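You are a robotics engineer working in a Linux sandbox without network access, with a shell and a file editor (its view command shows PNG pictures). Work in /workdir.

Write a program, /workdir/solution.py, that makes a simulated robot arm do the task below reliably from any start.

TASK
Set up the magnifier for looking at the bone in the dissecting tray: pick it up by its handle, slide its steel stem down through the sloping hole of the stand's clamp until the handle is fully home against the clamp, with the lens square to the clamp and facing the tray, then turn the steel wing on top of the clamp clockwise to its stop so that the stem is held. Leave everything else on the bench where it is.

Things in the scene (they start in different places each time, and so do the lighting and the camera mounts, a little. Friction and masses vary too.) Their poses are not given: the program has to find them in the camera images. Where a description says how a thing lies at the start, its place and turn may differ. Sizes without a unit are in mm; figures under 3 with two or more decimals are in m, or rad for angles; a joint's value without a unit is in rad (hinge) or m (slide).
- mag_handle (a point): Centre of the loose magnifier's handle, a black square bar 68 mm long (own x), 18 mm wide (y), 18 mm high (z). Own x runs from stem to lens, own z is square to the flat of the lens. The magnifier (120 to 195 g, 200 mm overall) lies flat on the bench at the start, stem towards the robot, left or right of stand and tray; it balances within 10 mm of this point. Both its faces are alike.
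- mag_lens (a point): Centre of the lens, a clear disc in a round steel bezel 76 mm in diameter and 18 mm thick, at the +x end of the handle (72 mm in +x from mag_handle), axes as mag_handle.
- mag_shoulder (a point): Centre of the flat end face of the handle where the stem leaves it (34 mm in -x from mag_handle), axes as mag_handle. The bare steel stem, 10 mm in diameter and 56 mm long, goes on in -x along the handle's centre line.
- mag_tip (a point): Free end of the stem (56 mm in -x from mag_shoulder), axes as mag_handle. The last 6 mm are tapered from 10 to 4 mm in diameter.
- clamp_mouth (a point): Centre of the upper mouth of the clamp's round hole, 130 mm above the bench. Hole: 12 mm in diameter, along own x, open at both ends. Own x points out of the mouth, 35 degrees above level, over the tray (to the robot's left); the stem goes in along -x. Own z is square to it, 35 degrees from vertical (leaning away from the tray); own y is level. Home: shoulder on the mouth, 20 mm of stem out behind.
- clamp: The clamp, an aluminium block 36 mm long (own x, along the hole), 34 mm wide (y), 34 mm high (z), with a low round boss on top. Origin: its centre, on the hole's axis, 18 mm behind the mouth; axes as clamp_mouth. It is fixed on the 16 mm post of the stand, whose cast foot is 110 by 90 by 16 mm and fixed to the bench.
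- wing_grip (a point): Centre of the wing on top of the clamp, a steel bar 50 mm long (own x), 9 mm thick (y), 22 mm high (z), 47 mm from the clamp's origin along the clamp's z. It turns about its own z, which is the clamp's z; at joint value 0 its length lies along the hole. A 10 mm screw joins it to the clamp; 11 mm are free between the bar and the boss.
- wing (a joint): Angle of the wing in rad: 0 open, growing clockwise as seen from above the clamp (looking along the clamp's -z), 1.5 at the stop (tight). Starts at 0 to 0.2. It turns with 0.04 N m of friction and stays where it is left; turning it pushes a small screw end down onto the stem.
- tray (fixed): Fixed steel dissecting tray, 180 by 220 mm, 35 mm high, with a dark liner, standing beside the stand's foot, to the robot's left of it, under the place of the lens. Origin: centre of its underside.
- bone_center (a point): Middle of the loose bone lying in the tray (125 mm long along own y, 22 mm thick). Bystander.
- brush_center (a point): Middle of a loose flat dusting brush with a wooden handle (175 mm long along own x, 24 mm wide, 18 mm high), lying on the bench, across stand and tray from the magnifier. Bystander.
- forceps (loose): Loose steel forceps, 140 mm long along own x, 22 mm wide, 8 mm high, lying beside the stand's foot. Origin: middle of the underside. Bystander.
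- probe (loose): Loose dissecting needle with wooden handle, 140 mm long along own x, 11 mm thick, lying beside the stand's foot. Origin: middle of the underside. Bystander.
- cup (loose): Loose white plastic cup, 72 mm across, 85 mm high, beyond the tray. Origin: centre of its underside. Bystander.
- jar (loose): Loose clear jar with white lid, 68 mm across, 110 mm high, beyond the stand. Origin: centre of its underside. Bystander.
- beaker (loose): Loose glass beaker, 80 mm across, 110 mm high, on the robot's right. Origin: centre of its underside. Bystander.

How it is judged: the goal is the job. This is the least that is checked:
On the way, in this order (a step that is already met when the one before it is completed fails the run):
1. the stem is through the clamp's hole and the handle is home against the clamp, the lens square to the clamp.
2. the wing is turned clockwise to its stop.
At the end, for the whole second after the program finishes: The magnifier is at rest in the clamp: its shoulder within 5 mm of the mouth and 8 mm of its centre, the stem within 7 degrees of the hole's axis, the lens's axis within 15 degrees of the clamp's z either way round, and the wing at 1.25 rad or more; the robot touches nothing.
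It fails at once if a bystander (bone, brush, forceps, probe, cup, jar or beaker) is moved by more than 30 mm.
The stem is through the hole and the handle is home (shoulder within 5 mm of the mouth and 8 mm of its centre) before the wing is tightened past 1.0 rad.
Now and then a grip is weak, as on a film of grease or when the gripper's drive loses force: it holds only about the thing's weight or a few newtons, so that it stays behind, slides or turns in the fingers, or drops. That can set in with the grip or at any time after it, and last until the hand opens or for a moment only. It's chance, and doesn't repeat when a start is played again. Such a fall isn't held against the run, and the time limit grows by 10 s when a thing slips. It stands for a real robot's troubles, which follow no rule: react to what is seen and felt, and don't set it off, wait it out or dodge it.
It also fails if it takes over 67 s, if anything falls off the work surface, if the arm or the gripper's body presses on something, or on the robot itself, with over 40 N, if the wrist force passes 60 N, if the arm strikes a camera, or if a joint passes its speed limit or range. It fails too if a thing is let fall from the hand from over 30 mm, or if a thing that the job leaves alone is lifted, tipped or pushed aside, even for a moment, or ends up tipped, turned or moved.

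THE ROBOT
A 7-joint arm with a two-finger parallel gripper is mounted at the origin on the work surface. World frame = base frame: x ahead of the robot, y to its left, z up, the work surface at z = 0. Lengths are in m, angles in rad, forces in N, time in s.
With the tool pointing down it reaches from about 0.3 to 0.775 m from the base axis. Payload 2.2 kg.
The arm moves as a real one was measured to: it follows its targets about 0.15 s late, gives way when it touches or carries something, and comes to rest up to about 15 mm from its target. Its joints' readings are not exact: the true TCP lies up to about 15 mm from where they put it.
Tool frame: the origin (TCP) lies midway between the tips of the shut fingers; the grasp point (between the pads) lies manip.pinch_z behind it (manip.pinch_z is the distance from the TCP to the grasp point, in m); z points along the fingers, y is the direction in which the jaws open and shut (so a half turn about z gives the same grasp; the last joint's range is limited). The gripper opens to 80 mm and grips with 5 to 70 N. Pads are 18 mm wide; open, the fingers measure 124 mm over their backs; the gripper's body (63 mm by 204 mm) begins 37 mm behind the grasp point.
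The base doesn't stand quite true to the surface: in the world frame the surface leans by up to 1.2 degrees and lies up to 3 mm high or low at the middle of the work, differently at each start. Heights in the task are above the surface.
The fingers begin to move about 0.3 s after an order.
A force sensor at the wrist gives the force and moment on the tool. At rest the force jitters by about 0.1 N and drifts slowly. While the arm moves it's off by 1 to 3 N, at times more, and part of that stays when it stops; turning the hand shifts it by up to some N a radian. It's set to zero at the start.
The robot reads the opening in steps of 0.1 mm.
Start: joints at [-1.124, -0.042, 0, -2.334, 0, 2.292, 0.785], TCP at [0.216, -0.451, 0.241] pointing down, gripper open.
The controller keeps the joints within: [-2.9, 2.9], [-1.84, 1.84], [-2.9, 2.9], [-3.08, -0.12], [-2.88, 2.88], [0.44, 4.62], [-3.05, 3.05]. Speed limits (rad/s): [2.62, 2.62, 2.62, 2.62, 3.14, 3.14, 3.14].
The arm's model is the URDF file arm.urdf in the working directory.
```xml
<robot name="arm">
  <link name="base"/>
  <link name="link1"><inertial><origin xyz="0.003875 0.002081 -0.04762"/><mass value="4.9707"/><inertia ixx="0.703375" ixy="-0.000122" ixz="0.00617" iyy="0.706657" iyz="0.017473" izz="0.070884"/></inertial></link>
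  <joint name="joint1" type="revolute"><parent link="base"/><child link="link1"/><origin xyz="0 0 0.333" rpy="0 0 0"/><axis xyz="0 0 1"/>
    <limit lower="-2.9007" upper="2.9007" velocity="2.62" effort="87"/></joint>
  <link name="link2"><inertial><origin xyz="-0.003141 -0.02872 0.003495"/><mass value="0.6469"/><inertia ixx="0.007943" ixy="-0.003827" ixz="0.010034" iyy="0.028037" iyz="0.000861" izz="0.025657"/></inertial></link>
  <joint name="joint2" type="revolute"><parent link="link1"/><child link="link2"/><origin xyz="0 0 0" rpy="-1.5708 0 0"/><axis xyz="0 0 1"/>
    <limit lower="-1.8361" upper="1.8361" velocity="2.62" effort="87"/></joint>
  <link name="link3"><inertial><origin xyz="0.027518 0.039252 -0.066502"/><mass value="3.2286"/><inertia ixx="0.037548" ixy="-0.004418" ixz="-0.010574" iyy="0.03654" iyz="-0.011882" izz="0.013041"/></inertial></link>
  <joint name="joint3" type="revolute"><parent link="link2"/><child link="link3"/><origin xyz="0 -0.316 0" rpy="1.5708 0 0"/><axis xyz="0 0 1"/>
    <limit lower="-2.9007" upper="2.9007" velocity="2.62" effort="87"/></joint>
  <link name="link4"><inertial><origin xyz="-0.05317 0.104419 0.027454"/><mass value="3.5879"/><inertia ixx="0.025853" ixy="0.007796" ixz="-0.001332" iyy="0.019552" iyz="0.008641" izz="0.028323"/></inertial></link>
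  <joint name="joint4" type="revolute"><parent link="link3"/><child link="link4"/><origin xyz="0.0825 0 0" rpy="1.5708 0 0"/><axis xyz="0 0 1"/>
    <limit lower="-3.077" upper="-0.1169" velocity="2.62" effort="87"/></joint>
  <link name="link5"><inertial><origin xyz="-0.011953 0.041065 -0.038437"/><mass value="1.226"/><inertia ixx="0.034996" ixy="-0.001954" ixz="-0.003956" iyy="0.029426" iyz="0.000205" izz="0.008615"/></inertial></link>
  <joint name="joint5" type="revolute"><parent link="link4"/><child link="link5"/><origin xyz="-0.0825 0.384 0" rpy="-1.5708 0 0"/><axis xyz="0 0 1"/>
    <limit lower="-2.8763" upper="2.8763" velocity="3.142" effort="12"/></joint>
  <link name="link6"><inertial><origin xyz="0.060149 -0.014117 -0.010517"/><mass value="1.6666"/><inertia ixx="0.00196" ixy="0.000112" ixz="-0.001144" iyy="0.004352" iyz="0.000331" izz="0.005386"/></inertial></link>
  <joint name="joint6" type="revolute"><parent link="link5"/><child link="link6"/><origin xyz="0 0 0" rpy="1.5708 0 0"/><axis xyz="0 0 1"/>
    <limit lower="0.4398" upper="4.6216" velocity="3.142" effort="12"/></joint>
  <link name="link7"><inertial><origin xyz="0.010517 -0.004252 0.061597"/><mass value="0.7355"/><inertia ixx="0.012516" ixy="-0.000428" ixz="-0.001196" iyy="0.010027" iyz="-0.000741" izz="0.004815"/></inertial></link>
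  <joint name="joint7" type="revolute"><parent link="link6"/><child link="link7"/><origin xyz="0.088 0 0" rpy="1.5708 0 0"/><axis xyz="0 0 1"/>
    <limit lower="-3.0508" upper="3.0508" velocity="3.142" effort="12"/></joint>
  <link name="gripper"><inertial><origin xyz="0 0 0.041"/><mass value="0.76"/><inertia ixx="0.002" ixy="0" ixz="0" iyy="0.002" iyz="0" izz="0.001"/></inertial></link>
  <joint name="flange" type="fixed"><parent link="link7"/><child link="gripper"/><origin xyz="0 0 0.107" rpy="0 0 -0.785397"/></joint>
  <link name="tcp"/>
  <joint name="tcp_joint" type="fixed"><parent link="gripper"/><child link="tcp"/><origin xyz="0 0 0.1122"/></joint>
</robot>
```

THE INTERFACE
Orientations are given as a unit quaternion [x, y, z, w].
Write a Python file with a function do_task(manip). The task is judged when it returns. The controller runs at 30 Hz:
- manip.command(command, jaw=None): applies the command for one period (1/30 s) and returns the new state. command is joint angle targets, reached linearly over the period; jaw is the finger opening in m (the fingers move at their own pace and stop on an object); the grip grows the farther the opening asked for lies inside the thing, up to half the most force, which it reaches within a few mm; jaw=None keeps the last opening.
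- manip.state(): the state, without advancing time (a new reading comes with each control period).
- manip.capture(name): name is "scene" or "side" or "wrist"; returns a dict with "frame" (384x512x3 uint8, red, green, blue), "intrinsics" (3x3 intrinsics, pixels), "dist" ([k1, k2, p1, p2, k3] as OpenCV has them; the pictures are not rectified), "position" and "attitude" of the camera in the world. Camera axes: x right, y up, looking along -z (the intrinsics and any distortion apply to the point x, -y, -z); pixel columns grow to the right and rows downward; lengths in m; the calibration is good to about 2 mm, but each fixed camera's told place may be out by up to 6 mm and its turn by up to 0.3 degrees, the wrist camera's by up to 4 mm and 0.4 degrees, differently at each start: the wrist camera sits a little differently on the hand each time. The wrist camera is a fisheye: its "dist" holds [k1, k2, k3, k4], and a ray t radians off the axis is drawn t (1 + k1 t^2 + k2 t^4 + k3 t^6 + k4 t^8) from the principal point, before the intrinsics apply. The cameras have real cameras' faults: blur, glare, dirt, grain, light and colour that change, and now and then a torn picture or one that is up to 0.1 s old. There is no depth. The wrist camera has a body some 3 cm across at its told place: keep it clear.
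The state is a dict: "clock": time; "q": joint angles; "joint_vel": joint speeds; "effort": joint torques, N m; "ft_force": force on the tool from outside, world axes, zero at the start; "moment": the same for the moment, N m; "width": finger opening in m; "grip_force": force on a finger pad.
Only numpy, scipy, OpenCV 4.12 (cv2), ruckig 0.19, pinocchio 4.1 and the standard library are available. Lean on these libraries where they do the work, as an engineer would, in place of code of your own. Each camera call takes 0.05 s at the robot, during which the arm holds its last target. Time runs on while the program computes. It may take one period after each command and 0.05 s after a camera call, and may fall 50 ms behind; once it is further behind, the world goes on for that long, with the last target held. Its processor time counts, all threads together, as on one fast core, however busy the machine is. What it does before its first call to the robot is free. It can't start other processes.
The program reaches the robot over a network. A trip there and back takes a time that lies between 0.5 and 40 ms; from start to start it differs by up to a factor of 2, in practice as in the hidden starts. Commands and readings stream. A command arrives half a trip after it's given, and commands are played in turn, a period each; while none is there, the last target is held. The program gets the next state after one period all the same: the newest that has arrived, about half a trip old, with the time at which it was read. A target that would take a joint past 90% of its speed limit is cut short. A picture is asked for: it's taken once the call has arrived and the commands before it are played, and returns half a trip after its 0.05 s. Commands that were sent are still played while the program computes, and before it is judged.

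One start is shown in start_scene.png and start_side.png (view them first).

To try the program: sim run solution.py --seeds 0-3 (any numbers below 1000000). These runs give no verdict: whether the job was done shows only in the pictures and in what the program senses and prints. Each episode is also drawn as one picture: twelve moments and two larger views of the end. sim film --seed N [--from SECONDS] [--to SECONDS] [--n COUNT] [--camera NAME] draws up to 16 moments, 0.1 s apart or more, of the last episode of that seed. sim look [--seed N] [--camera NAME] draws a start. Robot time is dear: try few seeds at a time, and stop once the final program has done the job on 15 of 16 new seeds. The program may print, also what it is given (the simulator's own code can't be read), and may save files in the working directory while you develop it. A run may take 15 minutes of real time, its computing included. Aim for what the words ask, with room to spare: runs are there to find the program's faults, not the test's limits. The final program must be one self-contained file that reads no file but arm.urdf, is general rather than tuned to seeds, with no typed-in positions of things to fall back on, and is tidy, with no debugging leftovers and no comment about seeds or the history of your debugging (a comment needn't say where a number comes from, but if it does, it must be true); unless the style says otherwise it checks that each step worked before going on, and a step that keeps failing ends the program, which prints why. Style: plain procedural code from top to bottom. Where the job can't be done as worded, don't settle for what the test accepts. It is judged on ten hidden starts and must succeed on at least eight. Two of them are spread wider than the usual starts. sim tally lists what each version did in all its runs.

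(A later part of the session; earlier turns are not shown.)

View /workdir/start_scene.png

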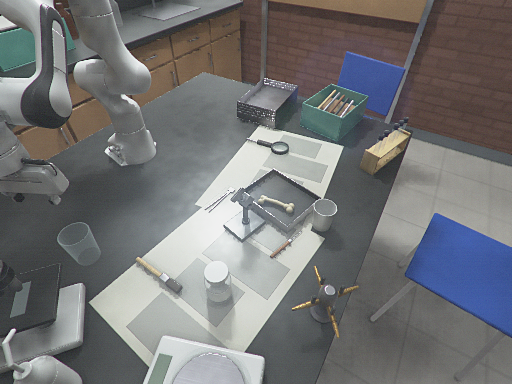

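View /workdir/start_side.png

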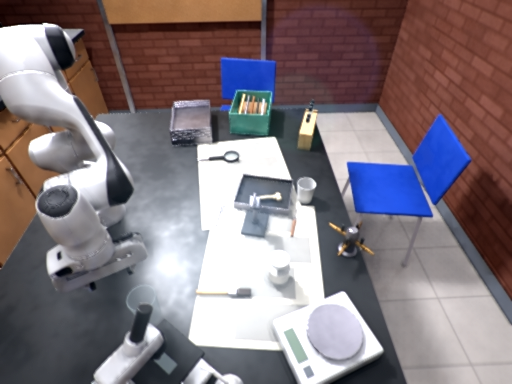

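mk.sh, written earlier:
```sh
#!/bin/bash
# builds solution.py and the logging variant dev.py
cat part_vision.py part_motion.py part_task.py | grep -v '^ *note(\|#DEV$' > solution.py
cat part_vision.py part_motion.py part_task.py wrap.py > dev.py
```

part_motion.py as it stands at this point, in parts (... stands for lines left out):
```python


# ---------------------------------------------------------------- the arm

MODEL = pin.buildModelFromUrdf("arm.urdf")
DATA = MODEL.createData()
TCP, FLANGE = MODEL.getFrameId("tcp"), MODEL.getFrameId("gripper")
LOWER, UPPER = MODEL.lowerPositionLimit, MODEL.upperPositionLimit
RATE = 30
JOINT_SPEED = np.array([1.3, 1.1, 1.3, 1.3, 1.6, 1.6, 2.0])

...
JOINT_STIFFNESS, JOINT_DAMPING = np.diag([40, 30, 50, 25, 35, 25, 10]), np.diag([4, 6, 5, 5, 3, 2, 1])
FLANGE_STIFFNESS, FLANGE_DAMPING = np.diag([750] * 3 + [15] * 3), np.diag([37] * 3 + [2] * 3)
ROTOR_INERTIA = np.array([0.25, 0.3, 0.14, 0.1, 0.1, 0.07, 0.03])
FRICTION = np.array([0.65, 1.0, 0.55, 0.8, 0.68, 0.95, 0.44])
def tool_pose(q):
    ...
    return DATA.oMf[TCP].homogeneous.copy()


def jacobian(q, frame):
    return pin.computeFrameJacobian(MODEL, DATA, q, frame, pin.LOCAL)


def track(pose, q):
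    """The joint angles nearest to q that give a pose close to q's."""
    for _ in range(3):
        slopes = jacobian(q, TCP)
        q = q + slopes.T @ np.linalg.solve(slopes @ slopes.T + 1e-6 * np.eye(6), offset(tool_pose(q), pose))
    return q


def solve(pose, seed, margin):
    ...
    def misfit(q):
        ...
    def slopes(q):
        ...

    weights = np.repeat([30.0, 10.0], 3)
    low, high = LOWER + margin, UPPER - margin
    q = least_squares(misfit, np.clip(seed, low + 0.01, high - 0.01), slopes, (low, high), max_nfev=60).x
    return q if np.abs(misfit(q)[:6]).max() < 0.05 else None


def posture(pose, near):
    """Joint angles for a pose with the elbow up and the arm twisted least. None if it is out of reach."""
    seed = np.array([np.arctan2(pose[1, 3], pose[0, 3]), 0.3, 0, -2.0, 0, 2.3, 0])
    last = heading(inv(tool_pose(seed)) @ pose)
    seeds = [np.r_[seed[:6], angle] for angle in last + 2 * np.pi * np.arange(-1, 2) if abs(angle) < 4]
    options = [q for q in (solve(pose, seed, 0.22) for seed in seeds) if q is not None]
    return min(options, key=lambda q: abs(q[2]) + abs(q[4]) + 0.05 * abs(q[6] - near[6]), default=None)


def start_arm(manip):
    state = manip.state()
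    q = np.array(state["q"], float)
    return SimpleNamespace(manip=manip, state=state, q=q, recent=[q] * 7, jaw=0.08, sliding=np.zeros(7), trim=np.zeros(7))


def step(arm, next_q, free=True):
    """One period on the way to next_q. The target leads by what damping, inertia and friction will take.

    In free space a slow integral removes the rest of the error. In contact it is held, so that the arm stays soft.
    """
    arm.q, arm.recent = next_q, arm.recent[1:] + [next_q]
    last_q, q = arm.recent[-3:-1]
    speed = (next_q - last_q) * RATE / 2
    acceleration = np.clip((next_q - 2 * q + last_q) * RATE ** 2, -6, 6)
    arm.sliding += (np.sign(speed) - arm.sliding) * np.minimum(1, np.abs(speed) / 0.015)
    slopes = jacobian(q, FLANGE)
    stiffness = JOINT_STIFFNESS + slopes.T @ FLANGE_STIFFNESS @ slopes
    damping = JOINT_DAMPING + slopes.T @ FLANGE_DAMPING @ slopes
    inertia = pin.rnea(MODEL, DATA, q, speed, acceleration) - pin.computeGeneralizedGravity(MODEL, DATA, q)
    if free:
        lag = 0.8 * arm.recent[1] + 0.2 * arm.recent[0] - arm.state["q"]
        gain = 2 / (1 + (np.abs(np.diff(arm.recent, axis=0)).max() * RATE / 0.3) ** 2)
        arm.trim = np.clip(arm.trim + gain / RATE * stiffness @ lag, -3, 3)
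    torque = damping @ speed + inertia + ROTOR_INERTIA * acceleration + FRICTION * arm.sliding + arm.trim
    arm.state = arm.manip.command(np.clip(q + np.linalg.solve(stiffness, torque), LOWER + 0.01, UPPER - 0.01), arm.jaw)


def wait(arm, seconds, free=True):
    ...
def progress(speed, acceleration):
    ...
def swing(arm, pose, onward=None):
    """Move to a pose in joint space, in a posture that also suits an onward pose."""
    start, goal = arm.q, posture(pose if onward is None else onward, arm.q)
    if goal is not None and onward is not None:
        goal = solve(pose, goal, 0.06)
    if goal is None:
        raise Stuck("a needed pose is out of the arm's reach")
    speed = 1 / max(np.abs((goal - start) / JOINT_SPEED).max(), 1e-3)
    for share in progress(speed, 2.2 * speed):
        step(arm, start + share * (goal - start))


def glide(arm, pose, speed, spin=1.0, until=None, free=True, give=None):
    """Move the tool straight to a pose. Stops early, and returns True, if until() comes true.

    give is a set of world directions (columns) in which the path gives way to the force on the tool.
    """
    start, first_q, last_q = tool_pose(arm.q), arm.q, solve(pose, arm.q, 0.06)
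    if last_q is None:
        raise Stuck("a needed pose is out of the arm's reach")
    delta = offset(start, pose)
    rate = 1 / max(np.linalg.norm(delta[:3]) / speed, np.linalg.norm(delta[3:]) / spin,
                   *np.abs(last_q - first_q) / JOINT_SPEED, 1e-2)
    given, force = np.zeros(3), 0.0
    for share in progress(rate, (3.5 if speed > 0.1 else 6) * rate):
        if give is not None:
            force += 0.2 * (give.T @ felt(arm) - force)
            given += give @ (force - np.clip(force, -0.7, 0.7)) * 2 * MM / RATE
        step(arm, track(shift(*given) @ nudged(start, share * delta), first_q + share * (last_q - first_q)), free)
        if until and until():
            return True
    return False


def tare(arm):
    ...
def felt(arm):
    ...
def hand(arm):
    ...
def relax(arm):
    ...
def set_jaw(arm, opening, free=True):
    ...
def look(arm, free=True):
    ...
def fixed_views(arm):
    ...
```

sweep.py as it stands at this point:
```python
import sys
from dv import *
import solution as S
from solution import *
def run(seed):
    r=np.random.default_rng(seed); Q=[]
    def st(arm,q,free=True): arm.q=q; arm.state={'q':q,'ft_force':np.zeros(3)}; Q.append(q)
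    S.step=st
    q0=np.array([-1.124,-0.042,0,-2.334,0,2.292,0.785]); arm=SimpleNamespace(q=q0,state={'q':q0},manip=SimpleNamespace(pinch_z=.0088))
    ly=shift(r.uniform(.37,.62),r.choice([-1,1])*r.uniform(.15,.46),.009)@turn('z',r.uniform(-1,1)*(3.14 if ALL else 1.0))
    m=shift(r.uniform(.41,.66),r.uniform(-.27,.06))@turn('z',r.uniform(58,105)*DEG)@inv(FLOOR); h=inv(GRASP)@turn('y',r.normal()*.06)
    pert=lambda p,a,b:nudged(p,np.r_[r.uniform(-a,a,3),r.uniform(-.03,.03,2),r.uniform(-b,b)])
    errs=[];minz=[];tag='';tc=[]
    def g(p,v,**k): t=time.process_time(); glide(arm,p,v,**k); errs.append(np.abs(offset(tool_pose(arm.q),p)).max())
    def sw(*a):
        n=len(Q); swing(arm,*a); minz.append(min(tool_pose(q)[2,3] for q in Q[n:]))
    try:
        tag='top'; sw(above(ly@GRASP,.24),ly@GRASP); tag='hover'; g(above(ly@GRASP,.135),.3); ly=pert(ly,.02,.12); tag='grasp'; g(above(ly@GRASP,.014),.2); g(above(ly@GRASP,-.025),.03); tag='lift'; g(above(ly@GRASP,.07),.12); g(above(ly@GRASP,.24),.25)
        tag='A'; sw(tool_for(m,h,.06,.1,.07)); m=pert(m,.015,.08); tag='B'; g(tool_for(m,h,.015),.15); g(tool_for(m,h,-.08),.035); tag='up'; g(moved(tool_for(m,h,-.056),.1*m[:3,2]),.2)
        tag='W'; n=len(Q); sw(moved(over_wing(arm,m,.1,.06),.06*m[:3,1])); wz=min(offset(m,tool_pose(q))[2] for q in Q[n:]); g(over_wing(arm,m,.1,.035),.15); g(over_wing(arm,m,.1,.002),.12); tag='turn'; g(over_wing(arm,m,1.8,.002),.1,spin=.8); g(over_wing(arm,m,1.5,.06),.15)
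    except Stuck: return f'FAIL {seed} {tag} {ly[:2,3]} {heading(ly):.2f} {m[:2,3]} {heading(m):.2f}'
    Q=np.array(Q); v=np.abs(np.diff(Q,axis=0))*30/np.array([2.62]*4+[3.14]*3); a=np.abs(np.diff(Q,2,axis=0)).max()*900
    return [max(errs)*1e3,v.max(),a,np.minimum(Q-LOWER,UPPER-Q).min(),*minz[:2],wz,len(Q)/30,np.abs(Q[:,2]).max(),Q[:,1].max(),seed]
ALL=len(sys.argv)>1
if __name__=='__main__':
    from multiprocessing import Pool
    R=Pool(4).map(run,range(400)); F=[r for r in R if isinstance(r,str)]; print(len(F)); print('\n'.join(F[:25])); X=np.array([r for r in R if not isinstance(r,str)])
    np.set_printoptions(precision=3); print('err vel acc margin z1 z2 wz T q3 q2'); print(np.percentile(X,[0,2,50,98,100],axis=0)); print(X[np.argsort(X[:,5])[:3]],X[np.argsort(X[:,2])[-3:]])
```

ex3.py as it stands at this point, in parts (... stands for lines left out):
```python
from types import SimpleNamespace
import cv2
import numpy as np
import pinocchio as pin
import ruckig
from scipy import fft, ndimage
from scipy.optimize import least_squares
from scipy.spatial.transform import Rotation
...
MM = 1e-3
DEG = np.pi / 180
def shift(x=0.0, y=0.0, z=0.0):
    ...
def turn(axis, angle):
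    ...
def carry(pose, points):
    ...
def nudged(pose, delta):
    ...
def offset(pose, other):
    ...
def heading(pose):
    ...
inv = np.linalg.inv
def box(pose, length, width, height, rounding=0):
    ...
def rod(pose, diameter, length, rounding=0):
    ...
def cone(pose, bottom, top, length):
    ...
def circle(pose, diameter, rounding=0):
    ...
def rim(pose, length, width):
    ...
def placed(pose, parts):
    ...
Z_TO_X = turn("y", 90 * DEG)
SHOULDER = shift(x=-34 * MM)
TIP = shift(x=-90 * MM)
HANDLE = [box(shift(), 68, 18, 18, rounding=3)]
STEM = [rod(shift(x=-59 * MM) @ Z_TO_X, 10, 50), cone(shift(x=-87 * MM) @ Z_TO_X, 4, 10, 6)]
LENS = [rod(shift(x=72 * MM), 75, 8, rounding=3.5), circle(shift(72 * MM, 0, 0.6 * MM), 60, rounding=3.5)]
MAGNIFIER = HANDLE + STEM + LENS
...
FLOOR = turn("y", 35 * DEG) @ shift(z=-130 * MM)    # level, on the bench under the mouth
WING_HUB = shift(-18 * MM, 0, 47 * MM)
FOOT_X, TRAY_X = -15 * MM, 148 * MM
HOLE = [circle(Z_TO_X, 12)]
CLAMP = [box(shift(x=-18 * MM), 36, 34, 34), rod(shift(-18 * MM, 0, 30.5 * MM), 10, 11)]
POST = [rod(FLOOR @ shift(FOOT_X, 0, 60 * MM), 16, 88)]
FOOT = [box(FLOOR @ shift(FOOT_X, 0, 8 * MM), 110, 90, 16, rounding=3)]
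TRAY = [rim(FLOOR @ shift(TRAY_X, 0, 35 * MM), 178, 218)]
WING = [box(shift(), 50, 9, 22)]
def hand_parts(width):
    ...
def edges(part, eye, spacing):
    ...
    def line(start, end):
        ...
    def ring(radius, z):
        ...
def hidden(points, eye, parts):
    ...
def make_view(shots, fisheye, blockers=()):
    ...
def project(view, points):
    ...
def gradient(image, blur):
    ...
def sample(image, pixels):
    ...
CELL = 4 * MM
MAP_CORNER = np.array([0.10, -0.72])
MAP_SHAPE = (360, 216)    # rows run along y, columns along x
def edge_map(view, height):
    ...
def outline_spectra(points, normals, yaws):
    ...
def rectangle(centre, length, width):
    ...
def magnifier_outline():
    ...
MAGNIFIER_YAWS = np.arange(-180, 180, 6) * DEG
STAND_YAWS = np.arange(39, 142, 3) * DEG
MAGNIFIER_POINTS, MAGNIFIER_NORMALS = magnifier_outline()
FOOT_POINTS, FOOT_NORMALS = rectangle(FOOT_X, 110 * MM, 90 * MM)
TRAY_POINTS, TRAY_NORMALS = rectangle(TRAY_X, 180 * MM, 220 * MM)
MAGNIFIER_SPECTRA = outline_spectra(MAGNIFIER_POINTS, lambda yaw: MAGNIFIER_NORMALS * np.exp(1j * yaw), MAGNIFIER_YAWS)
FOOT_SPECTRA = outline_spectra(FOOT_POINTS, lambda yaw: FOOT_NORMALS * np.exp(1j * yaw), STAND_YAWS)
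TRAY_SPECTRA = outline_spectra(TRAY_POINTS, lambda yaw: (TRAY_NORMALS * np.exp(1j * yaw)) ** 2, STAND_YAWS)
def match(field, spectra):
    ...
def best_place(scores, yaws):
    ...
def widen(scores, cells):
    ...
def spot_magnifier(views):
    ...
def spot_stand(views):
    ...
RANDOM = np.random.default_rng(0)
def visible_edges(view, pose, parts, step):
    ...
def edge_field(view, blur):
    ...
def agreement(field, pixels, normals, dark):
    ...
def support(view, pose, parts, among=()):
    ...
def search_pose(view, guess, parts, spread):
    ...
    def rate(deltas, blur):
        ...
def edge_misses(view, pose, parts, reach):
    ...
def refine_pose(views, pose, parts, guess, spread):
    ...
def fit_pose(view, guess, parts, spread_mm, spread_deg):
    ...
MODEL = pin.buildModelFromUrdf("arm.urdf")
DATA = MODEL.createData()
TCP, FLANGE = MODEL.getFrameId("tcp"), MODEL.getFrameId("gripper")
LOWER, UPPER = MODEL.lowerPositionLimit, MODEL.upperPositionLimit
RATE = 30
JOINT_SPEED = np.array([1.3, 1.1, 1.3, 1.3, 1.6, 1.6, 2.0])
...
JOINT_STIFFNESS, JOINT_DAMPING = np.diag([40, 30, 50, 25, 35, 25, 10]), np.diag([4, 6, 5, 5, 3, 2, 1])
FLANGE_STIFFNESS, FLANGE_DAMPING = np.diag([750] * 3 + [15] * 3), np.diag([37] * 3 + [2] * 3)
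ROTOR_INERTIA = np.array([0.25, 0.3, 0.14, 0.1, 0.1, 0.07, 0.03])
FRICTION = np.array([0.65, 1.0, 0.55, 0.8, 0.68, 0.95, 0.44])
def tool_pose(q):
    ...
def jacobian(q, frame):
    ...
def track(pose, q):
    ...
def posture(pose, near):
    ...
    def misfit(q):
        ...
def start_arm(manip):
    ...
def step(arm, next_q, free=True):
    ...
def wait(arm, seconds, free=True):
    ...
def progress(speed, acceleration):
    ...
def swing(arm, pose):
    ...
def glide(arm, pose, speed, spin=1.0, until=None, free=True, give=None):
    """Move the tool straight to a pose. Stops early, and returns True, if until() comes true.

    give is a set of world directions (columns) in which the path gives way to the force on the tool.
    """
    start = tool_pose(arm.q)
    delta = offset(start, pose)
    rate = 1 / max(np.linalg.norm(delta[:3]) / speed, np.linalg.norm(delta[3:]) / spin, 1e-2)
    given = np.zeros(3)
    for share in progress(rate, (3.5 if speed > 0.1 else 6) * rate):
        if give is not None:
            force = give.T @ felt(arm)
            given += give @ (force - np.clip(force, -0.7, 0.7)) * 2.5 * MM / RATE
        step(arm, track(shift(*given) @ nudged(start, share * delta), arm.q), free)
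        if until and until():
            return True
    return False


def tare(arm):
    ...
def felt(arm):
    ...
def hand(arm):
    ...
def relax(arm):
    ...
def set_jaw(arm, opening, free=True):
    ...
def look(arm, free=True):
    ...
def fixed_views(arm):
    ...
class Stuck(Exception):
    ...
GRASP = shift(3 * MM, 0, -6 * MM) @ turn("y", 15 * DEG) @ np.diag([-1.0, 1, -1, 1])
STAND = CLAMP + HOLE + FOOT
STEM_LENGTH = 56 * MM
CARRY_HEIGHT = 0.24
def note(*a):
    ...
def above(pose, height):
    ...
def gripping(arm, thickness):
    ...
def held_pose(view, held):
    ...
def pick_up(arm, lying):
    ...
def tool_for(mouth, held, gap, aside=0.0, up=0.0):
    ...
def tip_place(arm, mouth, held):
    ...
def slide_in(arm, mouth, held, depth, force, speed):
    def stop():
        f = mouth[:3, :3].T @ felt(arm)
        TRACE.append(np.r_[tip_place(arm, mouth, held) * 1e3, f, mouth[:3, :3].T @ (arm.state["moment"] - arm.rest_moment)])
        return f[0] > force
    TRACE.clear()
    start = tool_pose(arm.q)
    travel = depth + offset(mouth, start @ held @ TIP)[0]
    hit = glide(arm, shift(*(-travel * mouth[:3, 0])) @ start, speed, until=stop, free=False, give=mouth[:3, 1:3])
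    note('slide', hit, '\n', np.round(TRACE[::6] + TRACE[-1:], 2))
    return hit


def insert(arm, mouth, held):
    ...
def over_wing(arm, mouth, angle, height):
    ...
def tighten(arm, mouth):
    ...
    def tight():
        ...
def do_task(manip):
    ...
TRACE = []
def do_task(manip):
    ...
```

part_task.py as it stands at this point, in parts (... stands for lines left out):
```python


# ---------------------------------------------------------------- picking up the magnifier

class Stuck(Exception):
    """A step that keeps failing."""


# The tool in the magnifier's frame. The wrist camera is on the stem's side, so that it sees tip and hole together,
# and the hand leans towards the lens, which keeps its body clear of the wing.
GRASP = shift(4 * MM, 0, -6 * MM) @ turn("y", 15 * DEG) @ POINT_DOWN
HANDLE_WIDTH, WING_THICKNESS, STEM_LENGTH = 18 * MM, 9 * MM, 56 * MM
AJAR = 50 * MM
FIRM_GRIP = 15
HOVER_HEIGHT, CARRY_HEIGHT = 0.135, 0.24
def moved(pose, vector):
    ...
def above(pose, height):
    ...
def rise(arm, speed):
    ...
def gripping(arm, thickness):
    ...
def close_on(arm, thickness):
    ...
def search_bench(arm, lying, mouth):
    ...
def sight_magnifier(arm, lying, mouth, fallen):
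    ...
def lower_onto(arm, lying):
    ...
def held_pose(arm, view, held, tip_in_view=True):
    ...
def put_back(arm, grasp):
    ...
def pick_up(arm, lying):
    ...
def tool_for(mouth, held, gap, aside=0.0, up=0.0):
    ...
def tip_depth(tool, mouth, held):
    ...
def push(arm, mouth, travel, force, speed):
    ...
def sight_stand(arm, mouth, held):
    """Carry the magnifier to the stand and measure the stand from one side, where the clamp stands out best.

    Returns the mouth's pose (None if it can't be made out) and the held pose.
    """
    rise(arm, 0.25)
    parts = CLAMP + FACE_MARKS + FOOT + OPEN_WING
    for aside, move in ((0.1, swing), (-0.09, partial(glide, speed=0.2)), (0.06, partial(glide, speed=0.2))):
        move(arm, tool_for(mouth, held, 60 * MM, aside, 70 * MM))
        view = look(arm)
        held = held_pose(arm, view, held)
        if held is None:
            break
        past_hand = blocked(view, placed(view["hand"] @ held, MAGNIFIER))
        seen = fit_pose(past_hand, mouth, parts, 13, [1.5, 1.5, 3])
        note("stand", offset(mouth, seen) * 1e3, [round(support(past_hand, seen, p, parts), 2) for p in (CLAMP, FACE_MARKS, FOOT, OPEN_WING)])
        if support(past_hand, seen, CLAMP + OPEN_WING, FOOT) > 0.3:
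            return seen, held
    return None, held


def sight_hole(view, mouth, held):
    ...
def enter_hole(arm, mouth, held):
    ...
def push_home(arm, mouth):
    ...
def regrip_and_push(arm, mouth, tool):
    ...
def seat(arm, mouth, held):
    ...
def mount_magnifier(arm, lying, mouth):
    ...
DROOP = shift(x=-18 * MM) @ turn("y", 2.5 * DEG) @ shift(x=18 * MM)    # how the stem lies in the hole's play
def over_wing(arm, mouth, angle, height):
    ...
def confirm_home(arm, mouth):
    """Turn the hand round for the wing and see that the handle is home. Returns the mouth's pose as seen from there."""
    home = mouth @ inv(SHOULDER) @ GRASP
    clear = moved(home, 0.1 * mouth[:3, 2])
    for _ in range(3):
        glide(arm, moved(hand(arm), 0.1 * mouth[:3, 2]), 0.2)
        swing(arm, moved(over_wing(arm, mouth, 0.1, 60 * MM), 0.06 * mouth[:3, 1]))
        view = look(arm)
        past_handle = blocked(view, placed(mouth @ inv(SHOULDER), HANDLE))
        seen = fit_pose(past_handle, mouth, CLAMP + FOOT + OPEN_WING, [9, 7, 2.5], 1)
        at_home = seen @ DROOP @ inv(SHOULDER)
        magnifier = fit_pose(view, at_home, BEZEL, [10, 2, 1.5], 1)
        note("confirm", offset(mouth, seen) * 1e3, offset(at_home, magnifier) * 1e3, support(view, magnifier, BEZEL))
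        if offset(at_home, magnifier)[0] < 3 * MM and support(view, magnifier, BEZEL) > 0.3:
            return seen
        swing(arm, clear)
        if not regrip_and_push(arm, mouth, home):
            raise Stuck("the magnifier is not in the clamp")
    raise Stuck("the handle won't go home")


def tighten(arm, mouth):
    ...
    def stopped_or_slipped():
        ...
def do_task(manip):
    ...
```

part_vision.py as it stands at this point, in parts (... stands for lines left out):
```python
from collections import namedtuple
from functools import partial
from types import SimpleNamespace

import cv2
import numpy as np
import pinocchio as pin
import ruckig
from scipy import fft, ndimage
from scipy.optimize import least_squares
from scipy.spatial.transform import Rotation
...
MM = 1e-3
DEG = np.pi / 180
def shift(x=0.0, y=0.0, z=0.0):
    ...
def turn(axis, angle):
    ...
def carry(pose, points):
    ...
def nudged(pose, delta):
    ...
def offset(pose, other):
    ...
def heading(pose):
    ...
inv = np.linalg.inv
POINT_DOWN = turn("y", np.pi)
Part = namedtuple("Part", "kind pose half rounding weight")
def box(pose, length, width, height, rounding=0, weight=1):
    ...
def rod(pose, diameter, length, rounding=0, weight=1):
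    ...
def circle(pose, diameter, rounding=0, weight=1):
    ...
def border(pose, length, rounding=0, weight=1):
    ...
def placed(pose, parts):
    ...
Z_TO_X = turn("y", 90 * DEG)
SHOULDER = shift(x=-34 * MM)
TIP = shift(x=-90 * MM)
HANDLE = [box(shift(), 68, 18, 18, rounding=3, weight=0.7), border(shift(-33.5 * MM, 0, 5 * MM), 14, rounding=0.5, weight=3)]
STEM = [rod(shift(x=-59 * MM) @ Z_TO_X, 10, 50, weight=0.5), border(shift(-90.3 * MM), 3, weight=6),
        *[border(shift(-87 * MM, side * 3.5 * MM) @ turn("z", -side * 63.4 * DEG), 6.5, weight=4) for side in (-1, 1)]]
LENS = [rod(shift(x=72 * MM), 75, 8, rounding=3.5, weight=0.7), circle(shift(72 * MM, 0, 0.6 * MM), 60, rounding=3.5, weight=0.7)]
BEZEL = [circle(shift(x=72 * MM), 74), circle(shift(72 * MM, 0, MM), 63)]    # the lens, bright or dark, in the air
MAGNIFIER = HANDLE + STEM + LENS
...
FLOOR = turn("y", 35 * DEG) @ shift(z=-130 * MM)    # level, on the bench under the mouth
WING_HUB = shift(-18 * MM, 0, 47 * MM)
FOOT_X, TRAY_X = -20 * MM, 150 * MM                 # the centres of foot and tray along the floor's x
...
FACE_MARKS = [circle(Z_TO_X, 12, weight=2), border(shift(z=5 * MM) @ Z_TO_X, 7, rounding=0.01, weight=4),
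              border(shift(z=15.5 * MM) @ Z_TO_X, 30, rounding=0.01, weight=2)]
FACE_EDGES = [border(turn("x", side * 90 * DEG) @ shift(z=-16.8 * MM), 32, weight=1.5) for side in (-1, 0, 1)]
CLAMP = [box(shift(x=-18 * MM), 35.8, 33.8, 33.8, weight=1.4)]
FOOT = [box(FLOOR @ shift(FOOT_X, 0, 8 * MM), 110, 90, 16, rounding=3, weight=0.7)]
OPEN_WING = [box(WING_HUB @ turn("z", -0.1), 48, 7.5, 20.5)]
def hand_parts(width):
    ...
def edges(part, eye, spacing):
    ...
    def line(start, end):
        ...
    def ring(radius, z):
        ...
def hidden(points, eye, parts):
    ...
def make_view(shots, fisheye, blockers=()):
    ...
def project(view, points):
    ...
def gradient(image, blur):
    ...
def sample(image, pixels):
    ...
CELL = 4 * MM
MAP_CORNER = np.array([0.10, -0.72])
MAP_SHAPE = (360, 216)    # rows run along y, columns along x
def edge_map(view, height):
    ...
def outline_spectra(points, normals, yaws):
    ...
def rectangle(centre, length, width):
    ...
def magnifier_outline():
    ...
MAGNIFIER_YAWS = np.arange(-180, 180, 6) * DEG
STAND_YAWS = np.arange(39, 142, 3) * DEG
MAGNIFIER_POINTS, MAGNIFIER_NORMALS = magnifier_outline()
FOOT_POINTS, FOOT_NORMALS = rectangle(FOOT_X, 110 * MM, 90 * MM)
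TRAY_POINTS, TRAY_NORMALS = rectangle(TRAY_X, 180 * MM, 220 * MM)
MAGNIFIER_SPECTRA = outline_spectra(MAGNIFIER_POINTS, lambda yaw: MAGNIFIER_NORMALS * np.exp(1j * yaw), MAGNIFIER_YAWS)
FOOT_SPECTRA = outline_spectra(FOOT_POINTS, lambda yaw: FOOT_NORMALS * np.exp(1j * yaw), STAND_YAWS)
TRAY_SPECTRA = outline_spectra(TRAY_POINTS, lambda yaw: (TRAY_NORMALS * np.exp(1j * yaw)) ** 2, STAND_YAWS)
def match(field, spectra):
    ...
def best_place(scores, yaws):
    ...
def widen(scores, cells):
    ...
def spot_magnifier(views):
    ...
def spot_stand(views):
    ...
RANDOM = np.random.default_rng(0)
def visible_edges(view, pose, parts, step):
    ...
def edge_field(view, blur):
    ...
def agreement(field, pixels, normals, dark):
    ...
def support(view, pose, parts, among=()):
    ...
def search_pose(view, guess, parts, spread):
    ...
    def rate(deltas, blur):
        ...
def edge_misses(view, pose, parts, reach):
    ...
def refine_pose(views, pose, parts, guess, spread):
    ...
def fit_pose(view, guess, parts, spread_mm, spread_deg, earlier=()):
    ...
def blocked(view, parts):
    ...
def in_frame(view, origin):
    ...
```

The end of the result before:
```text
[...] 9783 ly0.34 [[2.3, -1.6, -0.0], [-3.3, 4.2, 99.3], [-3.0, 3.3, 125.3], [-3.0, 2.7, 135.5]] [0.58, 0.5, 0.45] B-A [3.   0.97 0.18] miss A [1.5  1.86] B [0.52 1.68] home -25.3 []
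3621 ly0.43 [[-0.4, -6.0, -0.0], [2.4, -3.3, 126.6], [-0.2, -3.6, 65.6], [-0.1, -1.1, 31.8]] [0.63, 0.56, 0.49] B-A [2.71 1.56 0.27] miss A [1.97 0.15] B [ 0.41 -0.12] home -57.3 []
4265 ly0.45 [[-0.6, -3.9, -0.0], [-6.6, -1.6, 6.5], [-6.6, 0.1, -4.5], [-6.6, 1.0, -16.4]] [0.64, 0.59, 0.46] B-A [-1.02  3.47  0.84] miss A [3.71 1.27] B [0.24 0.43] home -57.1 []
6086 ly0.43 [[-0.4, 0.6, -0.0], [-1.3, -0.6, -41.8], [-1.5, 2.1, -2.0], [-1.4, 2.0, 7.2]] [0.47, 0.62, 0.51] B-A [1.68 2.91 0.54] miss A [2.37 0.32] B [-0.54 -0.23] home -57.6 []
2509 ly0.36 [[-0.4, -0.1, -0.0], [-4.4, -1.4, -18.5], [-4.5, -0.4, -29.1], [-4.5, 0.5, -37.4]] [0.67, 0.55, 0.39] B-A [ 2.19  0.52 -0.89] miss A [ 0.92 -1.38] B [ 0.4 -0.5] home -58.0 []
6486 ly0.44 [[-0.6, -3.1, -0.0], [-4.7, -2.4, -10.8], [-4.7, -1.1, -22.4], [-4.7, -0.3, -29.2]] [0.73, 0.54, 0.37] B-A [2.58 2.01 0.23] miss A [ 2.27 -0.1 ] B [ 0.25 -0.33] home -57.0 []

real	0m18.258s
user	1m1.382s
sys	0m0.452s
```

```bash
cd /workdir; python3 - <<'EOF'
s=open('part_motion.py').read()
a=s.index('def posture'); b=s.index('def start_arm')
s=s[:a]+'''def posture(pose, near):
    """Joint angles for a pose with the elbow up and the arm twisted least. None if it is out of reach."""
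    upright = np.array([np.arctan2(pose[1, 3], pose[0, 3]), 0.3, 0, -2.0, 0, 2.3, 0])
    last = heading(inv(tool_pose(upright)) @ pose) + 2 * np.pi * np.arange(-1, 2)
    found = [solve(pose, np.r_[upright[:6], angle], 0.12) for angle in last if abs(angle) < 4]
    return min((q for q in found if q is not None), default=None,
               key=lambda q: abs(q[2]) + abs(q[4]) + 0.05 * abs(q[6] - near[6]) + 5 * max(0, abs(q[6]) - 2.8))


'''+s[b:]
a=s.index('    speed = 1 / max(np.abs((goal'); b=s.index('def glide')
s=s[:a]+'''    speed = 1 / max(np.abs((goal - start) / JOINT_SPEED).max(), 1e-3)
    origin = tool_pose(start)[:3, 3]
    way = pose[:3, 3] - origin
    for share in progress(speed, 2.2 * speed):
        q = start + share * (goal - start)
        stray = origin + share * way - tool_pose(q)[:3, 3]
        correction = shift(*stray) if np.linalg.norm(way) < 0.15 else shift(z=max(stray[2], 0))
        step(arm, track(correction @ tool_pose(q), q))


'''+s[b:]
s=s.replace('''"""Move to a pose in joint space, in a posture that also suits an onward pose."""''','''"""Move to a pose in joint space, in a posture that also suits an onward pose.

    The fingertips keep to the straight line on a short way, and don't dip below it on a long one.
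    """''')
open('part_motion.py','w').write(s)
s=open('sweep.py').read()
s=s.replace("    m=shift(","    ly[:2,3]*=min(1,.69/np.hypot(*ly[:2,3]))\n    m=shift(").replace("errs.append(","tc.append((tag,len(Q))); errs.append(")
s=s.replace("    return [max","    if a>9 or v.max()>.7:\n        k=np.abs(np.diff(Q,2,axis=0)).max(1).argmax(); print(seed,[t for t,n in tc if n>k][:1],a,Q[k],ly[:2,3],heading(ly),m[:2,3],heading(m))\n    return [max").replace("range(400)","range(1000)")
open('sweep.py','w').write(s)
EOF
./mk.sh; OMP_NUM_THREADS=1 python3 sweep.py
```

```text
586 ['turn'] 1513.7107422166605 [ 0.76  0.09 -0.91 -2.59  1.1   2.28 -0.43] [0.41 0.15] 0.3334096572163075 [0.44 0.05] 1.5379366929036962
828 ['grasp'] 11.184936551605595 [-1.84 -0.12  1.56 -2.6  -0.18  2.47  2.99] [ 0.37 -0.16] 0.741288296512354 [ 0.61 -0.08] 1.18020103949503
866 ['B'] 902.1370467914344 [ 1.36  0.17 -1.79 -2.23  0.1   2.01  2.91] [ 0.43 -0.25] 0.43924790714727513 [ 0.42 -0.  ] 1.1046573733345995
316 ['turn'] 161.98294476774566 [ 1.36  0.08 -1.62 -2.61  1.03  2.29 -0.25] [ 0.55 -0.39] 0.1459165449377769 [0.43 0.  ] 1.3146158956371166
643 ['turn'] 769.4124576137548 [ 0.55  0.16 -0.98 -2.46  0.99  2.19 -0.37] [0.36 0.35] 0.4808528070844864 [ 0.45 -0.08] 1.1655130381038905
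909 ['turn'] 1215.6888849003612 [ 0.62  0.06 -0.84 -2.57  1.1   2.33 -0.24] [0.55 0.26] 0.13897949139819177 [0.46 0.02] 1.2468430402940158
13 ['turn'] 99.7715099594522 [ 1.34 -0.05 -1.49 -2.57  0.81  2.35 -0.08] [0.59 0.4 ] -0.49215808351419593 [0.43 0.05] 1.5151152407672777
536 ['hover'] 40.055334152515876 [-1.76 -0.08  1.42 -2.38 -0.18  2.22  3.03] [ 0.4  -0.19] 0.7152366682791237 [ 0.47 -0.15] 1.038769643530459
809 ['turn'] 837.9058298122926 [ 1.28  0.38 -1.57 -2.54  1.15  1.97 -0.25] [ 0.55 -0.2 ] -0.4411747406232358 [0.42 0.01] 1.3906547972973418
696 ['turn'] 538.2497891047624 [ 1.32  0.33 -1.66 -2.55  1.15  2.05 -0.26] [ 0.52 -0.25] -0.9223839247188349 [ 0.43 -0.03] 1.3468521933661672
733 ['B'] 9.85532663151405 [-1.92  0.16  1.47 -2.19 -0.35  1.85 -2.19] [ 0.39 -0.3 ] 0.30961298481228966 [ 0.46 -0.15] 1.3847586578067295
740 ['hover'] 332.05000081308526 [ 0.93 -0.09 -1.49 -2.25 -0.24  1.97  2.43] [ 0.43 -0.19] 0.6187358680134449 [0.59 0.04] 1.3731405543185864
751 ['hover'] 11.233279128441609 [ 1.   -0.17 -1.41 -2.32 -0.42  2.08 -2.97] [ 0.42 -0.22] 0.4280862746345039 [ 0.45 -0.02] 1.0715028315009976
960 ['turn'] 165.17140582339022 [ 1.2  -0.11 -1.36 -2.61  0.79  2.41 -0.06] [0.39 0.4 ] -1.0646164728363758 [0.43 0.05] 1.3677591109859377
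973 ['turn'] 154.0902433050252 [ 1.11 -0.05 -1.51 -2.62  0.93  2.4  -0.12] [0.48 0.35] 0.35852421765764925 [ 0.43 -0.06] 1.0703086714530485
980 ['turn'] 2013.2992718300409 [ 1.32  0.66 -1.59 -2.46  1.29  1.74 -0.39] [ 0.54 -0.44] 0.045408529160241635 [0.45 0.04] 1.5717229047727876
4
FAIL 38 turn [ 0.49 -0.37] 0.31 [ 0.64 -0.26] 1.76
FAIL 139 W [0.49 0.19] -0.73 [ 0.65 -0.25] 1.64
FAIL 710 W [0.42 0.39] -0.41 [ 0.66 -0.26] 1.79
FAIL 813 turn [0.44 0.16] -0.26 [ 0.63 -0.24] 1.74
err vel acc margin z1 z2 wz T q3 q2
[[   0.       0.628    4.402   -0.196    0.241    0.223    0.093   20.533    0.095    0.04     0.   ]
 [   0.       0.631    4.431    0.06     0.241    0.224    0.094   20.7      0.11     0.521   19.9  ]
 [   0.       0.636    4.538    0.425    0.241    0.243    0.094   22.85     0.196    0.806  499.5  ]
 [   0.       0.65     5.891    0.743    0.241    0.262    0.095   24.       1.335    1.153  979.1  ]
 [   0.      14.164 2013.299    0.743    0.241    0.263    0.095   24.267    2.737    1.227  999.   ]]
[[  0.      0.637   4.533   0.438   0.241   0.223   0.094  23.      0.21    0.828 782.   ]
 [  0.      0.634   4.488   0.678   0.241   0.223   0.094  23.      0.128   0.77  953.   ]
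 [  0.      0.638   4.62    0.339   0.241   0.223   0.094  23.5     0.224   0.571 364.   ]] [[   0.      12.001 1215.689    0.103    0.241    0.26     0.094   23.367    1.802    0.803  909.   ]
 [   0.      13.42  1513.711    0.132    0.241    0.242    0.094   23.4      1.807    0.537  586.   ]
 [   0.      14.164 2013.299    0.06     0.241    0.25     0.094   23.967    2.737    1.09   980.   ]]
```

```bash
cd /workdir; python3 - <<'EOF'
s=open('part_motion.py').read()
a=s.index('def solve'); b=s.index('def start_arm')
s=s[:a]+'''def follow(pose, q):
    """The joint angles in which a straight move from q to a pose ends."""
    start = tool_pose(q)
    for share in np.linspace(0, 1, 13)[1:]:
        q = track(nudged(start, share * offset(start, pose)), q)
    if np.abs(offset(tool_pose(q), pose)).max() > MM or np.any((q < LOWER)[:6] | (q > UPPER)[:6]):
        raise Stuck("a needed pose is out of the arm's reach")
    return q


def posture(pose, near):
    """Joint angles for a pose, clear of the limits, with the elbow up and the arm twisted least."""
    def misfit(q):
        return np.r_[offset(tool_pose(q), pose) * np.repeat([100, 30], 3), 0.05 * q[2], 0.05 * q[4]]

    upright = np.array([np.arctan2(pose[1, 3], pose[0, 3]), 0.3, 0, -2.0, 0, 2.3, 0])
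    last = heading(inv(tool_pose(upright)) @ pose) + 2 * np.pi * np.arange(-1, 2)
    found = [least_squares(misfit, np.r_[upright[:6], np.clip(angle, -2.7, 2.7)], bounds=(LOWER + 0.2, UPPER - 0.2),
                           max_nfev=40).x for angle in last if abs(angle) < 3.9]
    found = [q for q in found if np.abs(misfit(q)[:6]).max() < 0.05]
    if not found:
        raise Stuck("a needed pose is out of the arm's reach")
    return min(found, key=lambda q: abs(q[2]) + abs(q[4]) + 0.05 * abs(q[6] - near[6]))


'''+s[b:]
a=s.index('    start, goal = arm.q, posture'); b=s.index('    speed = 1 / max(np.abs((goal')
s=s[:a]+'''    start, goal = arm.q, follow(pose, posture(pose if onward is None else onward, arm.q))
'''+s[b:]
s=s.replace('''    start, first_q, last_q = tool_pose(arm.q), arm.q, solve(pose, arm.q, 0.06)
    if last_q is None:
        raise Stuck("a needed pose is out of the arm's reach")
''','''    start = tool_pose(arm.q)
''').replace("*np.abs(last_q - first_q) / JOINT_SPEED","*np.abs(follow(pose, arm.q) - arm.q) / JOINT_SPEED").replace("first_q + share * (last_q - first_q))","arm.q)")
s=s.replace('''    arm.q, arm.recent = next_q, arm.recent[1:] + [next_q]
''','''    arm.q = next_q
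    next_q = np.clip(next_q, LOWER + 0.05, UPPER - 0.05)    # on the way, the hand's turn may have to fall short
    arm.recent = arm.recent[1:] + [next_q]
''')
s=s.replace('''MODEL = pin''','''class Stuck(Exception):
    """A step that can't be done or keeps failing."""


MODEL = pin''',1)
open('part_motion.py','w').write(s)
s=open('part_task.py').read()
s=s.replace('''class Stuck(Exception):
    """A step that keeps failing."""


''','')
s=s.replace('''    for aside, move in ((0.1, swing), (-0.09, partial(glide, speed=0.2)), (0.06, partial(glide, speed=0.2))):
        move(arm, tool_for(mouth, held, 60 * MM, aside, 70 * MM))
''','''    swing(arm, tool_for(mouth, held, 60 * MM, 0.1, 70 * MM), tool_for(mouth, held, -20 * MM))
    for aside in (0.1, -0.09, 0.06):
        glide(arm, tool_for(mouth, held, 60 * MM, aside, 70 * MM), 0.2)
''')
s=s.replace("        swing(arm, clear)","        swing(arm, clear, home)")
open('part_task.py','w').write(s)
s=open('part_vision.py').read().replace("from functools import partial\n",""); open('part_vision.py','w').write(s)
s=open('sweep.py').read()
s=s.replace("sw(tool_for(m,h,.06,.1,.07))","sw(tool_for(m,h,.06,.1,.07),tool_for(m,h,-.02))").replace("Q.append(q)","Q.append(np.clip(q,LOWER+.05,UPPER-.05))")
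s=s.replace("errs.append(np.abs(offset(tool_pose(arm.q),p)).max())","errs.append(np.abs(offset(tool_pose(Q[-1]),p)).max() if tag in('grasp','B','turn') else 0)").replace("a>9 or","max(errs)>.01 or a>45 or")
open('sweep.py','w').write(s)
EOF
./mk.sh; OMP_NUM_THREADS=1 python3 sweep.py;  OMP_NUM_THREADS=1 python3 sweep.py all | tail -32
```

```text
8
FAIL 38 W [ 0.49 -0.37] 0.31 [ 0.64 -0.26] 1.76
FAIL 92 W [0.52 0.24] -0.35 [0.42 0.02] 1.02
FAIL 139 W [0.49 0.19] -0.73 [ 0.65 -0.25] 1.64
FAIL 389 W [0.37 0.29] 0.34 [0.42 0.04] 1.11
FAIL 710 W [0.42 0.39] -0.41 [ 0.66 -0.26] 1.79
FAIL 813 turn [0.44 0.16] -0.26 [ 0.63 -0.24] 1.74
FAIL 842 W [0.51 0.44] -0.66 [0.42 0.04] 1.07
FAIL 940 W [0.48 0.37] -0.19 [0.43 0.03] 1.01
err vel acc margin z1 z2 wz T q3 q2
[[  0.      0.629   4.401   0.05    0.241   0.223   0.093  20.533   0.075   0.462   0.   ]
 [  0.      0.631   4.428   0.05    0.241   0.224   0.094  20.761   0.101   0.531  19.82 ]
 [  0.      0.636   4.537   0.433   0.241   0.243   0.094  22.833   0.228   0.806 499.5  ]
 [  0.      0.643  18.57    0.743   0.241   0.262   0.095  23.967   0.787   1.162 979.18 ]
 [  0.      0.698  37.622   0.743   0.241   0.263   0.095  24.3     1.436   1.227 999.   ]]
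[[  0.      0.636   4.532   0.444   0.241   0.223   0.094  22.967   0.126   0.828 782.   ]
 [  0.      0.637   4.468   0.643   0.241   0.223   0.094  23.      0.266   0.77  953.   ]
 [  0.      0.637   4.62    0.345   0.241   0.223   0.094  23.433   0.111   0.572 364.   ]] [[  0.      0.641  35.558   0.05    0.241   0.241   0.094  24.067   0.205   0.618 680.   ]
 [  0.      0.636  36.696   0.05    0.241   0.254   0.094  21.233   0.923   0.543 214.   ]
 [  0.      0.639  37.622   0.05    0.241   0.229   0.094  21.7     1.011   0.602 828.   ]]
540 ['B'] 119.29742460047375 [-2.1   0.14  1.72 -2.24  0.14  2.09  1.21] [ 0.42 -0.15] -3.0902386490665643 [ 0.61 -0.27] 1.2778755788027345
818 ['B'] 6469.6829774312 [ 2.85  0.48 -2.85 -3.03  1.97  0.49  0.03] [ 0.37 -0.23] 2.134345204379099 [0.54 0.  ] 1.5468630142646782
44 ['lift'] 22.81707502110173 [ 1.8   0.04 -1.19 -2.61 -0.47  2.81  1.93] [0.39 0.27] 3.048848406586021 [0.46 0.01] 1.0870187916993224
617 ['lift'] 159.63033593237822 [ 0.87  0.03 -1.47 -2.66 -0.36  2.85  1.71] [ 0.38 -0.26] 1.9521353973137217 [ 0.62 -0.25] 1.7246232359376388
622 ['lift'] 20.4642362315411 [-1.55  0.04  1.1  -2.62  0.31  2.86  0.08] [ 0.43 -0.21] 3.1036971003903773 [ 0.51 -0.27] 1.6820389150988428
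214 ['lift'] 160.34933641217023 [ 1.36 -0.09 -1.94 -2.77 -0.85  3.06  1.6 ] [ 0.39 -0.17] 2.571558825392451 [0.52 0.01] 1.8179560157929218
329 ['lift'] 14.071739633943746 [ 1.51  0.08 -1.03 -2.59 -0.27  2.87  1.55] [0.44 0.22] 3.1221460179093707 [ 0.54 -0.03] 1.7709363359268877
374 ['grasp'] 11.148336378974067 [-1.31  0.08  0.78 -2.7   0.1   3.01  0.41] [ 0.42 -0.23] 2.801940476816177 [0.55 0.02] 1.7887856432822258
828 ['B'] 652.2663688354507 [ 1.82  0.46 -2.05 -2.46  0.46  2.09  1.52] [ 0.39 -0.16] 2.4548212150099 [ 0.61 -0.08] 1.18020103949503
11
FAIL 38 W [ 0.49 -0.38] 0.89 [ 0.64 -0.26] 1.76
FAIL 53 grasp [0.35 0.25] 2.75 [ 0.44 -0.05] 1.68
FAIL 92 W [0.51 0.24] -1.06 [0.42 0.02] 1.02
FAIL 126 top [ 0.37 -0.17] 3.01 [ 0.44 -0.24] 1.68
FAIL 139 W [0.47 0.18] -2.56 [ 0.65 -0.25] 1.64
FAIL 389 W [0.36 0.29] 1.03 [0.42 0.04] 1.11
FAIL 413 lift [0.38 0.17] -2.55 [ 0.66 -0.01] 1.13
FAIL 710 W [0.43 0.39] -1.29 [ 0.66 -0.26] 1.79
FAIL 813 turn [0.43 0.17] -1.03 [ 0.63 -0.24] 1.74
FAIL 842 W [0.52 0.43] -1.90 [0.42 0.04] 1.07
FAIL 940 W [0.48 0.37] -0.36 [0.43 0.03] 1.01
err vel acc margin z1 z2 wz T q3 q2
[[   0.       0.628    4.401    0.05     0.117   -0.084    0.093   20.067    0.073    0.348    0.   ]
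 [   0.       0.63     4.428    0.05     0.241    0.224    0.094   20.325    0.106    0.54    19.76 ]
 [   0.       0.636    4.542    0.484    0.241    0.243    0.094   21.867    0.279    0.776  501.   ]
 [   0.       0.654   22.028    0.743    0.241    0.262    0.095   23.933    1.065    1.134  979.24 ]
 [   0.      45.814 6469.683    0.743    0.241    0.263    0.095   25.9      2.851    1.219  999.   ]]
[[   0.      45.814 6469.683    0.05     0.135   -0.084    0.094   24.6      2.851    0.69   818.   ]
 [   0.       9.133  652.266    0.212    0.117    0.147    0.094   25.9      2.584    0.608  828.   ]
 [   0.       9.32  1060.015    0.283    0.123    0.169    0.094   24.433    2.577    0.746  306.   ]] [[   0.       9.133  652.266    0.212    0.117    0.147    0.094   25.9      2.584    0.608  828.   ]
 [   0.       9.32  1060.015    0.283    0.123    0.169    0.094   24.433    2.577    0.746  306.   ]
 [   0.      45.814 6469.683    0.05     0.135   -0.084    0.094   24.6      2.851    0.69   818.   ]]
```

```bash
cd /workdir; python3 - <<'EOF'
s=open('part_motion.py').read()
s=s.replace("0.05 * q[2], 0.05 * q[4]]","0.2 * (q - upright)[[0, 2, 4]]]")
a=s.index('    start, goal = arm.q, follow'); b=s.index('def glide')
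s=s[:a]+'''    goal = follow(pose, posture(pose if onward is None else onward, arm.q))
    start, change = within_limits(arm.q), within_limits(goal) - within_limits(arm.q)
    speed = 1 / max(np.abs(change / JOINT_SPEED).max(), 1e-3)
    origin = tool_pose(start)[:3, 3]
    way = pose[:3, 3] - origin
    for share in progress(speed, 2.2 * speed):
        q = start + share * change
        stray = origin + share * way - tool_pose(q)[:3, 3]
        correction = shift(*stray) if np.linalg.norm(way) < 0.15 else shift(z=max(stray[2], 0))
        step(arm, track(correction @ tool_pose(q), q))
    arm.q = goal


'''+s[b:]
s=s.replace('''    arm.q = next_q
    next_q = np.clip(next_q, LOWER + 0.05, UPPER - 0.05)    # on the way, the hand's turn may have to fall short
''','''    arm.q, next_q = next_q, within_limits(next_q)
''')
s=s.replace('''def track(''','''def within_limits(q):
    """On the way to a pose the last joint may be planned past its limit. The hand's turn then falls short."""
    return np.clip(q, LOWER + 0.06, UPPER - 0.06)


def track(''')
open('part_motion.py','w').write(s)
s=open('part_task.py').read()
s=s.replace("0.06 * mouth[:3, 1]))","0.06 * mouth[:3, 1]), over_wing(arm, mouth, 0.8, 0))")
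open('part_task.py','w').write(s)
s=open('sweep.py').read()
s=s.replace(".06*m[:3,1]))",".06*m[:3,1]),over_wing(arm,m,.8,0))").replace("np.clip(q,LOWER+.05,UPPER-.05)","within_limits(q)")
open('sweep.py','w').write(s)
EOF
./mk.sh; OMP_NUM_THREADS=1 python3 sweep.py | head -24;  OMP_NUM_THREADS=1 python3 sweep.py all | tail -32|head -28
```

```text
4
FAIL 38 W [ 0.49 -0.37] 0.31 [ 0.64 -0.26] 1.76
FAIL 139 W [0.49 0.19] -0.73 [ 0.65 -0.25] 1.64
FAIL 710 W [0.42 0.39] -0.41 [ 0.66 -0.26] 1.79
FAIL 813 turn [0.44 0.16] -0.26 [ 0.63 -0.24] 1.74
err vel acc margin z1 z2 wz T q3 q2
[[  0.      0.629   4.403   0.06    0.241   0.223   0.093  20.533   0.085   0.462   0.   ]
 [  0.      0.631   4.427   0.06    0.241   0.224   0.094  20.73    0.094   0.53   19.9  ]
 [  0.      0.636   4.534   0.429   0.241   0.243   0.094  22.833   0.165   0.803 499.5  ]
 [  0.      0.643   4.725   0.743   0.241   0.262   0.095  23.967   0.768   1.162 979.1  ]
 [  8.185   0.652  18.537   0.743   0.241   0.263   0.095  24.267   1.01    1.227 999.   ]]
[[  0.      0.637   4.533   0.442   0.241   0.223   0.094  23.      0.115   0.828 782.   ]
 [  0.      0.635   4.475   0.668   0.241   0.223   0.094  23.      0.221   0.77  953.   ]
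 [  0.      0.637   4.62    0.344   0.241   0.223   0.094  23.433   0.141   0.571 364.   ]] [[  0.      0.637  12.352   0.06    0.241   0.232   0.094  21.3     0.887   0.745 306.   ]
 [  0.      0.64   16.899   0.06    0.241   0.241   0.094  21.5     0.954   0.608 536.   ]
 [  0.      0.637  18.537   0.06    0.241   0.229   0.094  21.6     1.01    0.602 828.   ]]
214 ['lift'] 61.73909664833398 [ 0.02  0.08 -0.43 -2.83 -0.03  3.19  0.99] [ 0.39 -0.17] 2.571558825392451 [0.52 0.01] 1.8179560157929218
329 ['lift'] 16.28474766501906 [ 1.57  0.04 -1.09 -2.59 -0.33  2.84  1.59] [0.44 0.22] 3.1221460179093707 [ 0.54 -0.03] 1.7709363359268877
346 ['lift'] 279.13323618493536 [-0.96  0.04  1.36 -2.74  0.26  3.    0.26] [0.42 0.17] -2.488068729756402 [ 0.48 -0.13] 1.5515323804124779
374 ['grasp'] 11.049008153379813 [-1.36  0.08  0.82 -2.7   0.08  3.01  0.43] [ 0.42 -0.23] 2.801940476816177 [0.55 0.02] 1.7887856432822258
617 ['B'] 7966.350291454356 [ 1.16  0.94 -1.83 -2.27  0.76  1.75  1.09] [ 0.38 -0.26] 1.9521353973137217 [ 0.62 -0.25] 1.7246232359376388
622 ['lift'] 27.732735950435817 [-1.6   0.04  1.14 -2.62  0.3   2.86  0.09] [ 0.43 -0.21] 3.1036971003903773 [ 0.51 -0.27] 1.6820389150988428
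892 ['hover'] 701.1331957185585 [-1.33 -0.24  0.95 -2.4   0.31  2.08  0.17] [0.42 0.18] -1.9795508033352907 [0.64 0.03] 1.6890836524032378
913 ['lift'] 63.1046477718483 [ 1.22 -0.12 -1.66 -2.62 -0.73  2.8   1.92] [ 0.44 -0.18] 2.2329477928719754 [0.5  0.03] 1.5902107838012014
53 ['lift'] 94.29041460044118 [ 2.04 -0.01 -1.42 -2.69 -0.67  2.77  2.42] [0.35 0.25] 2.7508443199219537 [ 0.43 -0.07] 1.7449124162265854
454 ['B'] 5465.025169199148 [-2.84  0.47  2.84 -2.97 -0.24  0.5   2.14] [0.4  0.26] -2.1503098918000956 [ 0.47 -0.19] 1.5725938170225675
475 ['grasp'] 30.531406602168683 [-0.01 -0.01 -0.46 -2.82 -0.13  3.07  0.94] [ 0.39 -0.2 ] 2.658057394274282 [ 0.49 -0.17] 1.320810613840347
740 ['lift'] 14.873991821994448 [ 0.69  0.07 -1.07 -2.59 -0.25  2.8   1.65] [ 0.44 -0.19] 2.1317226100447235 [0.59 0.04] 1.3731405543185864
946 ['hover'] 20.466139803905488 [-1.66  0.04  1.3  -2.64  0.41  2.83 -0.25] [ 0.45 -0.17] -2.8607385445767806 [ 0.53 -0.18] 1.223732639349296
7
FAIL 38 W [ 0.49 -0.38] 0.89 [ 0.64 -0.26] 1.76
FAIL 126 top [ 0.37 -0.17] 3.01 [ 0.44 -0.24] 1.68
FAIL 139 W [0.47 0.18] -2.56 [ 0.65 -0.25] 1.64
FAIL 413 lift [0.38 0.17] -2.55 [ 0.66 -0.01] 1.13
FAIL 710 W [0.43 0.39] -1.29 [ 0.66 -0.26] 1.79
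FAIL 813 turn [0.43 0.17] -1.03 [ 0.63 -0.24] 1.74
FAIL 818 grasp [ 0.37 -0.23] 2.13 [ 0.55 -0.  ] 1.55
err vel acc margin z1 z2 wz T q3 q2
[[   0.       0.628    4.403    0.06     0.09     0.168    0.093   20.067    0.088    0.174    0.   ]
 [   0.       0.63     4.427    0.06     0.241    0.224    0.094   20.3      0.101    0.533   19.84 ]
 [   0.       0.636    4.539    0.479    0.241    0.243    0.094   21.867    0.2      0.773  500.   ]
 [   0.       0.762   15.1      0.743    0.241    0.262    0.095   23.905    1.044    1.135  979.16 ]
 [   0.      53.453 7966.35     0.743    0.241    0.263    0.095   25.7      2.841    1.776  999.   ]]
[[   0.      10.184 1165.776    0.282    0.137    0.168    0.094   24.867    2.529    0.745  306.   ]
```

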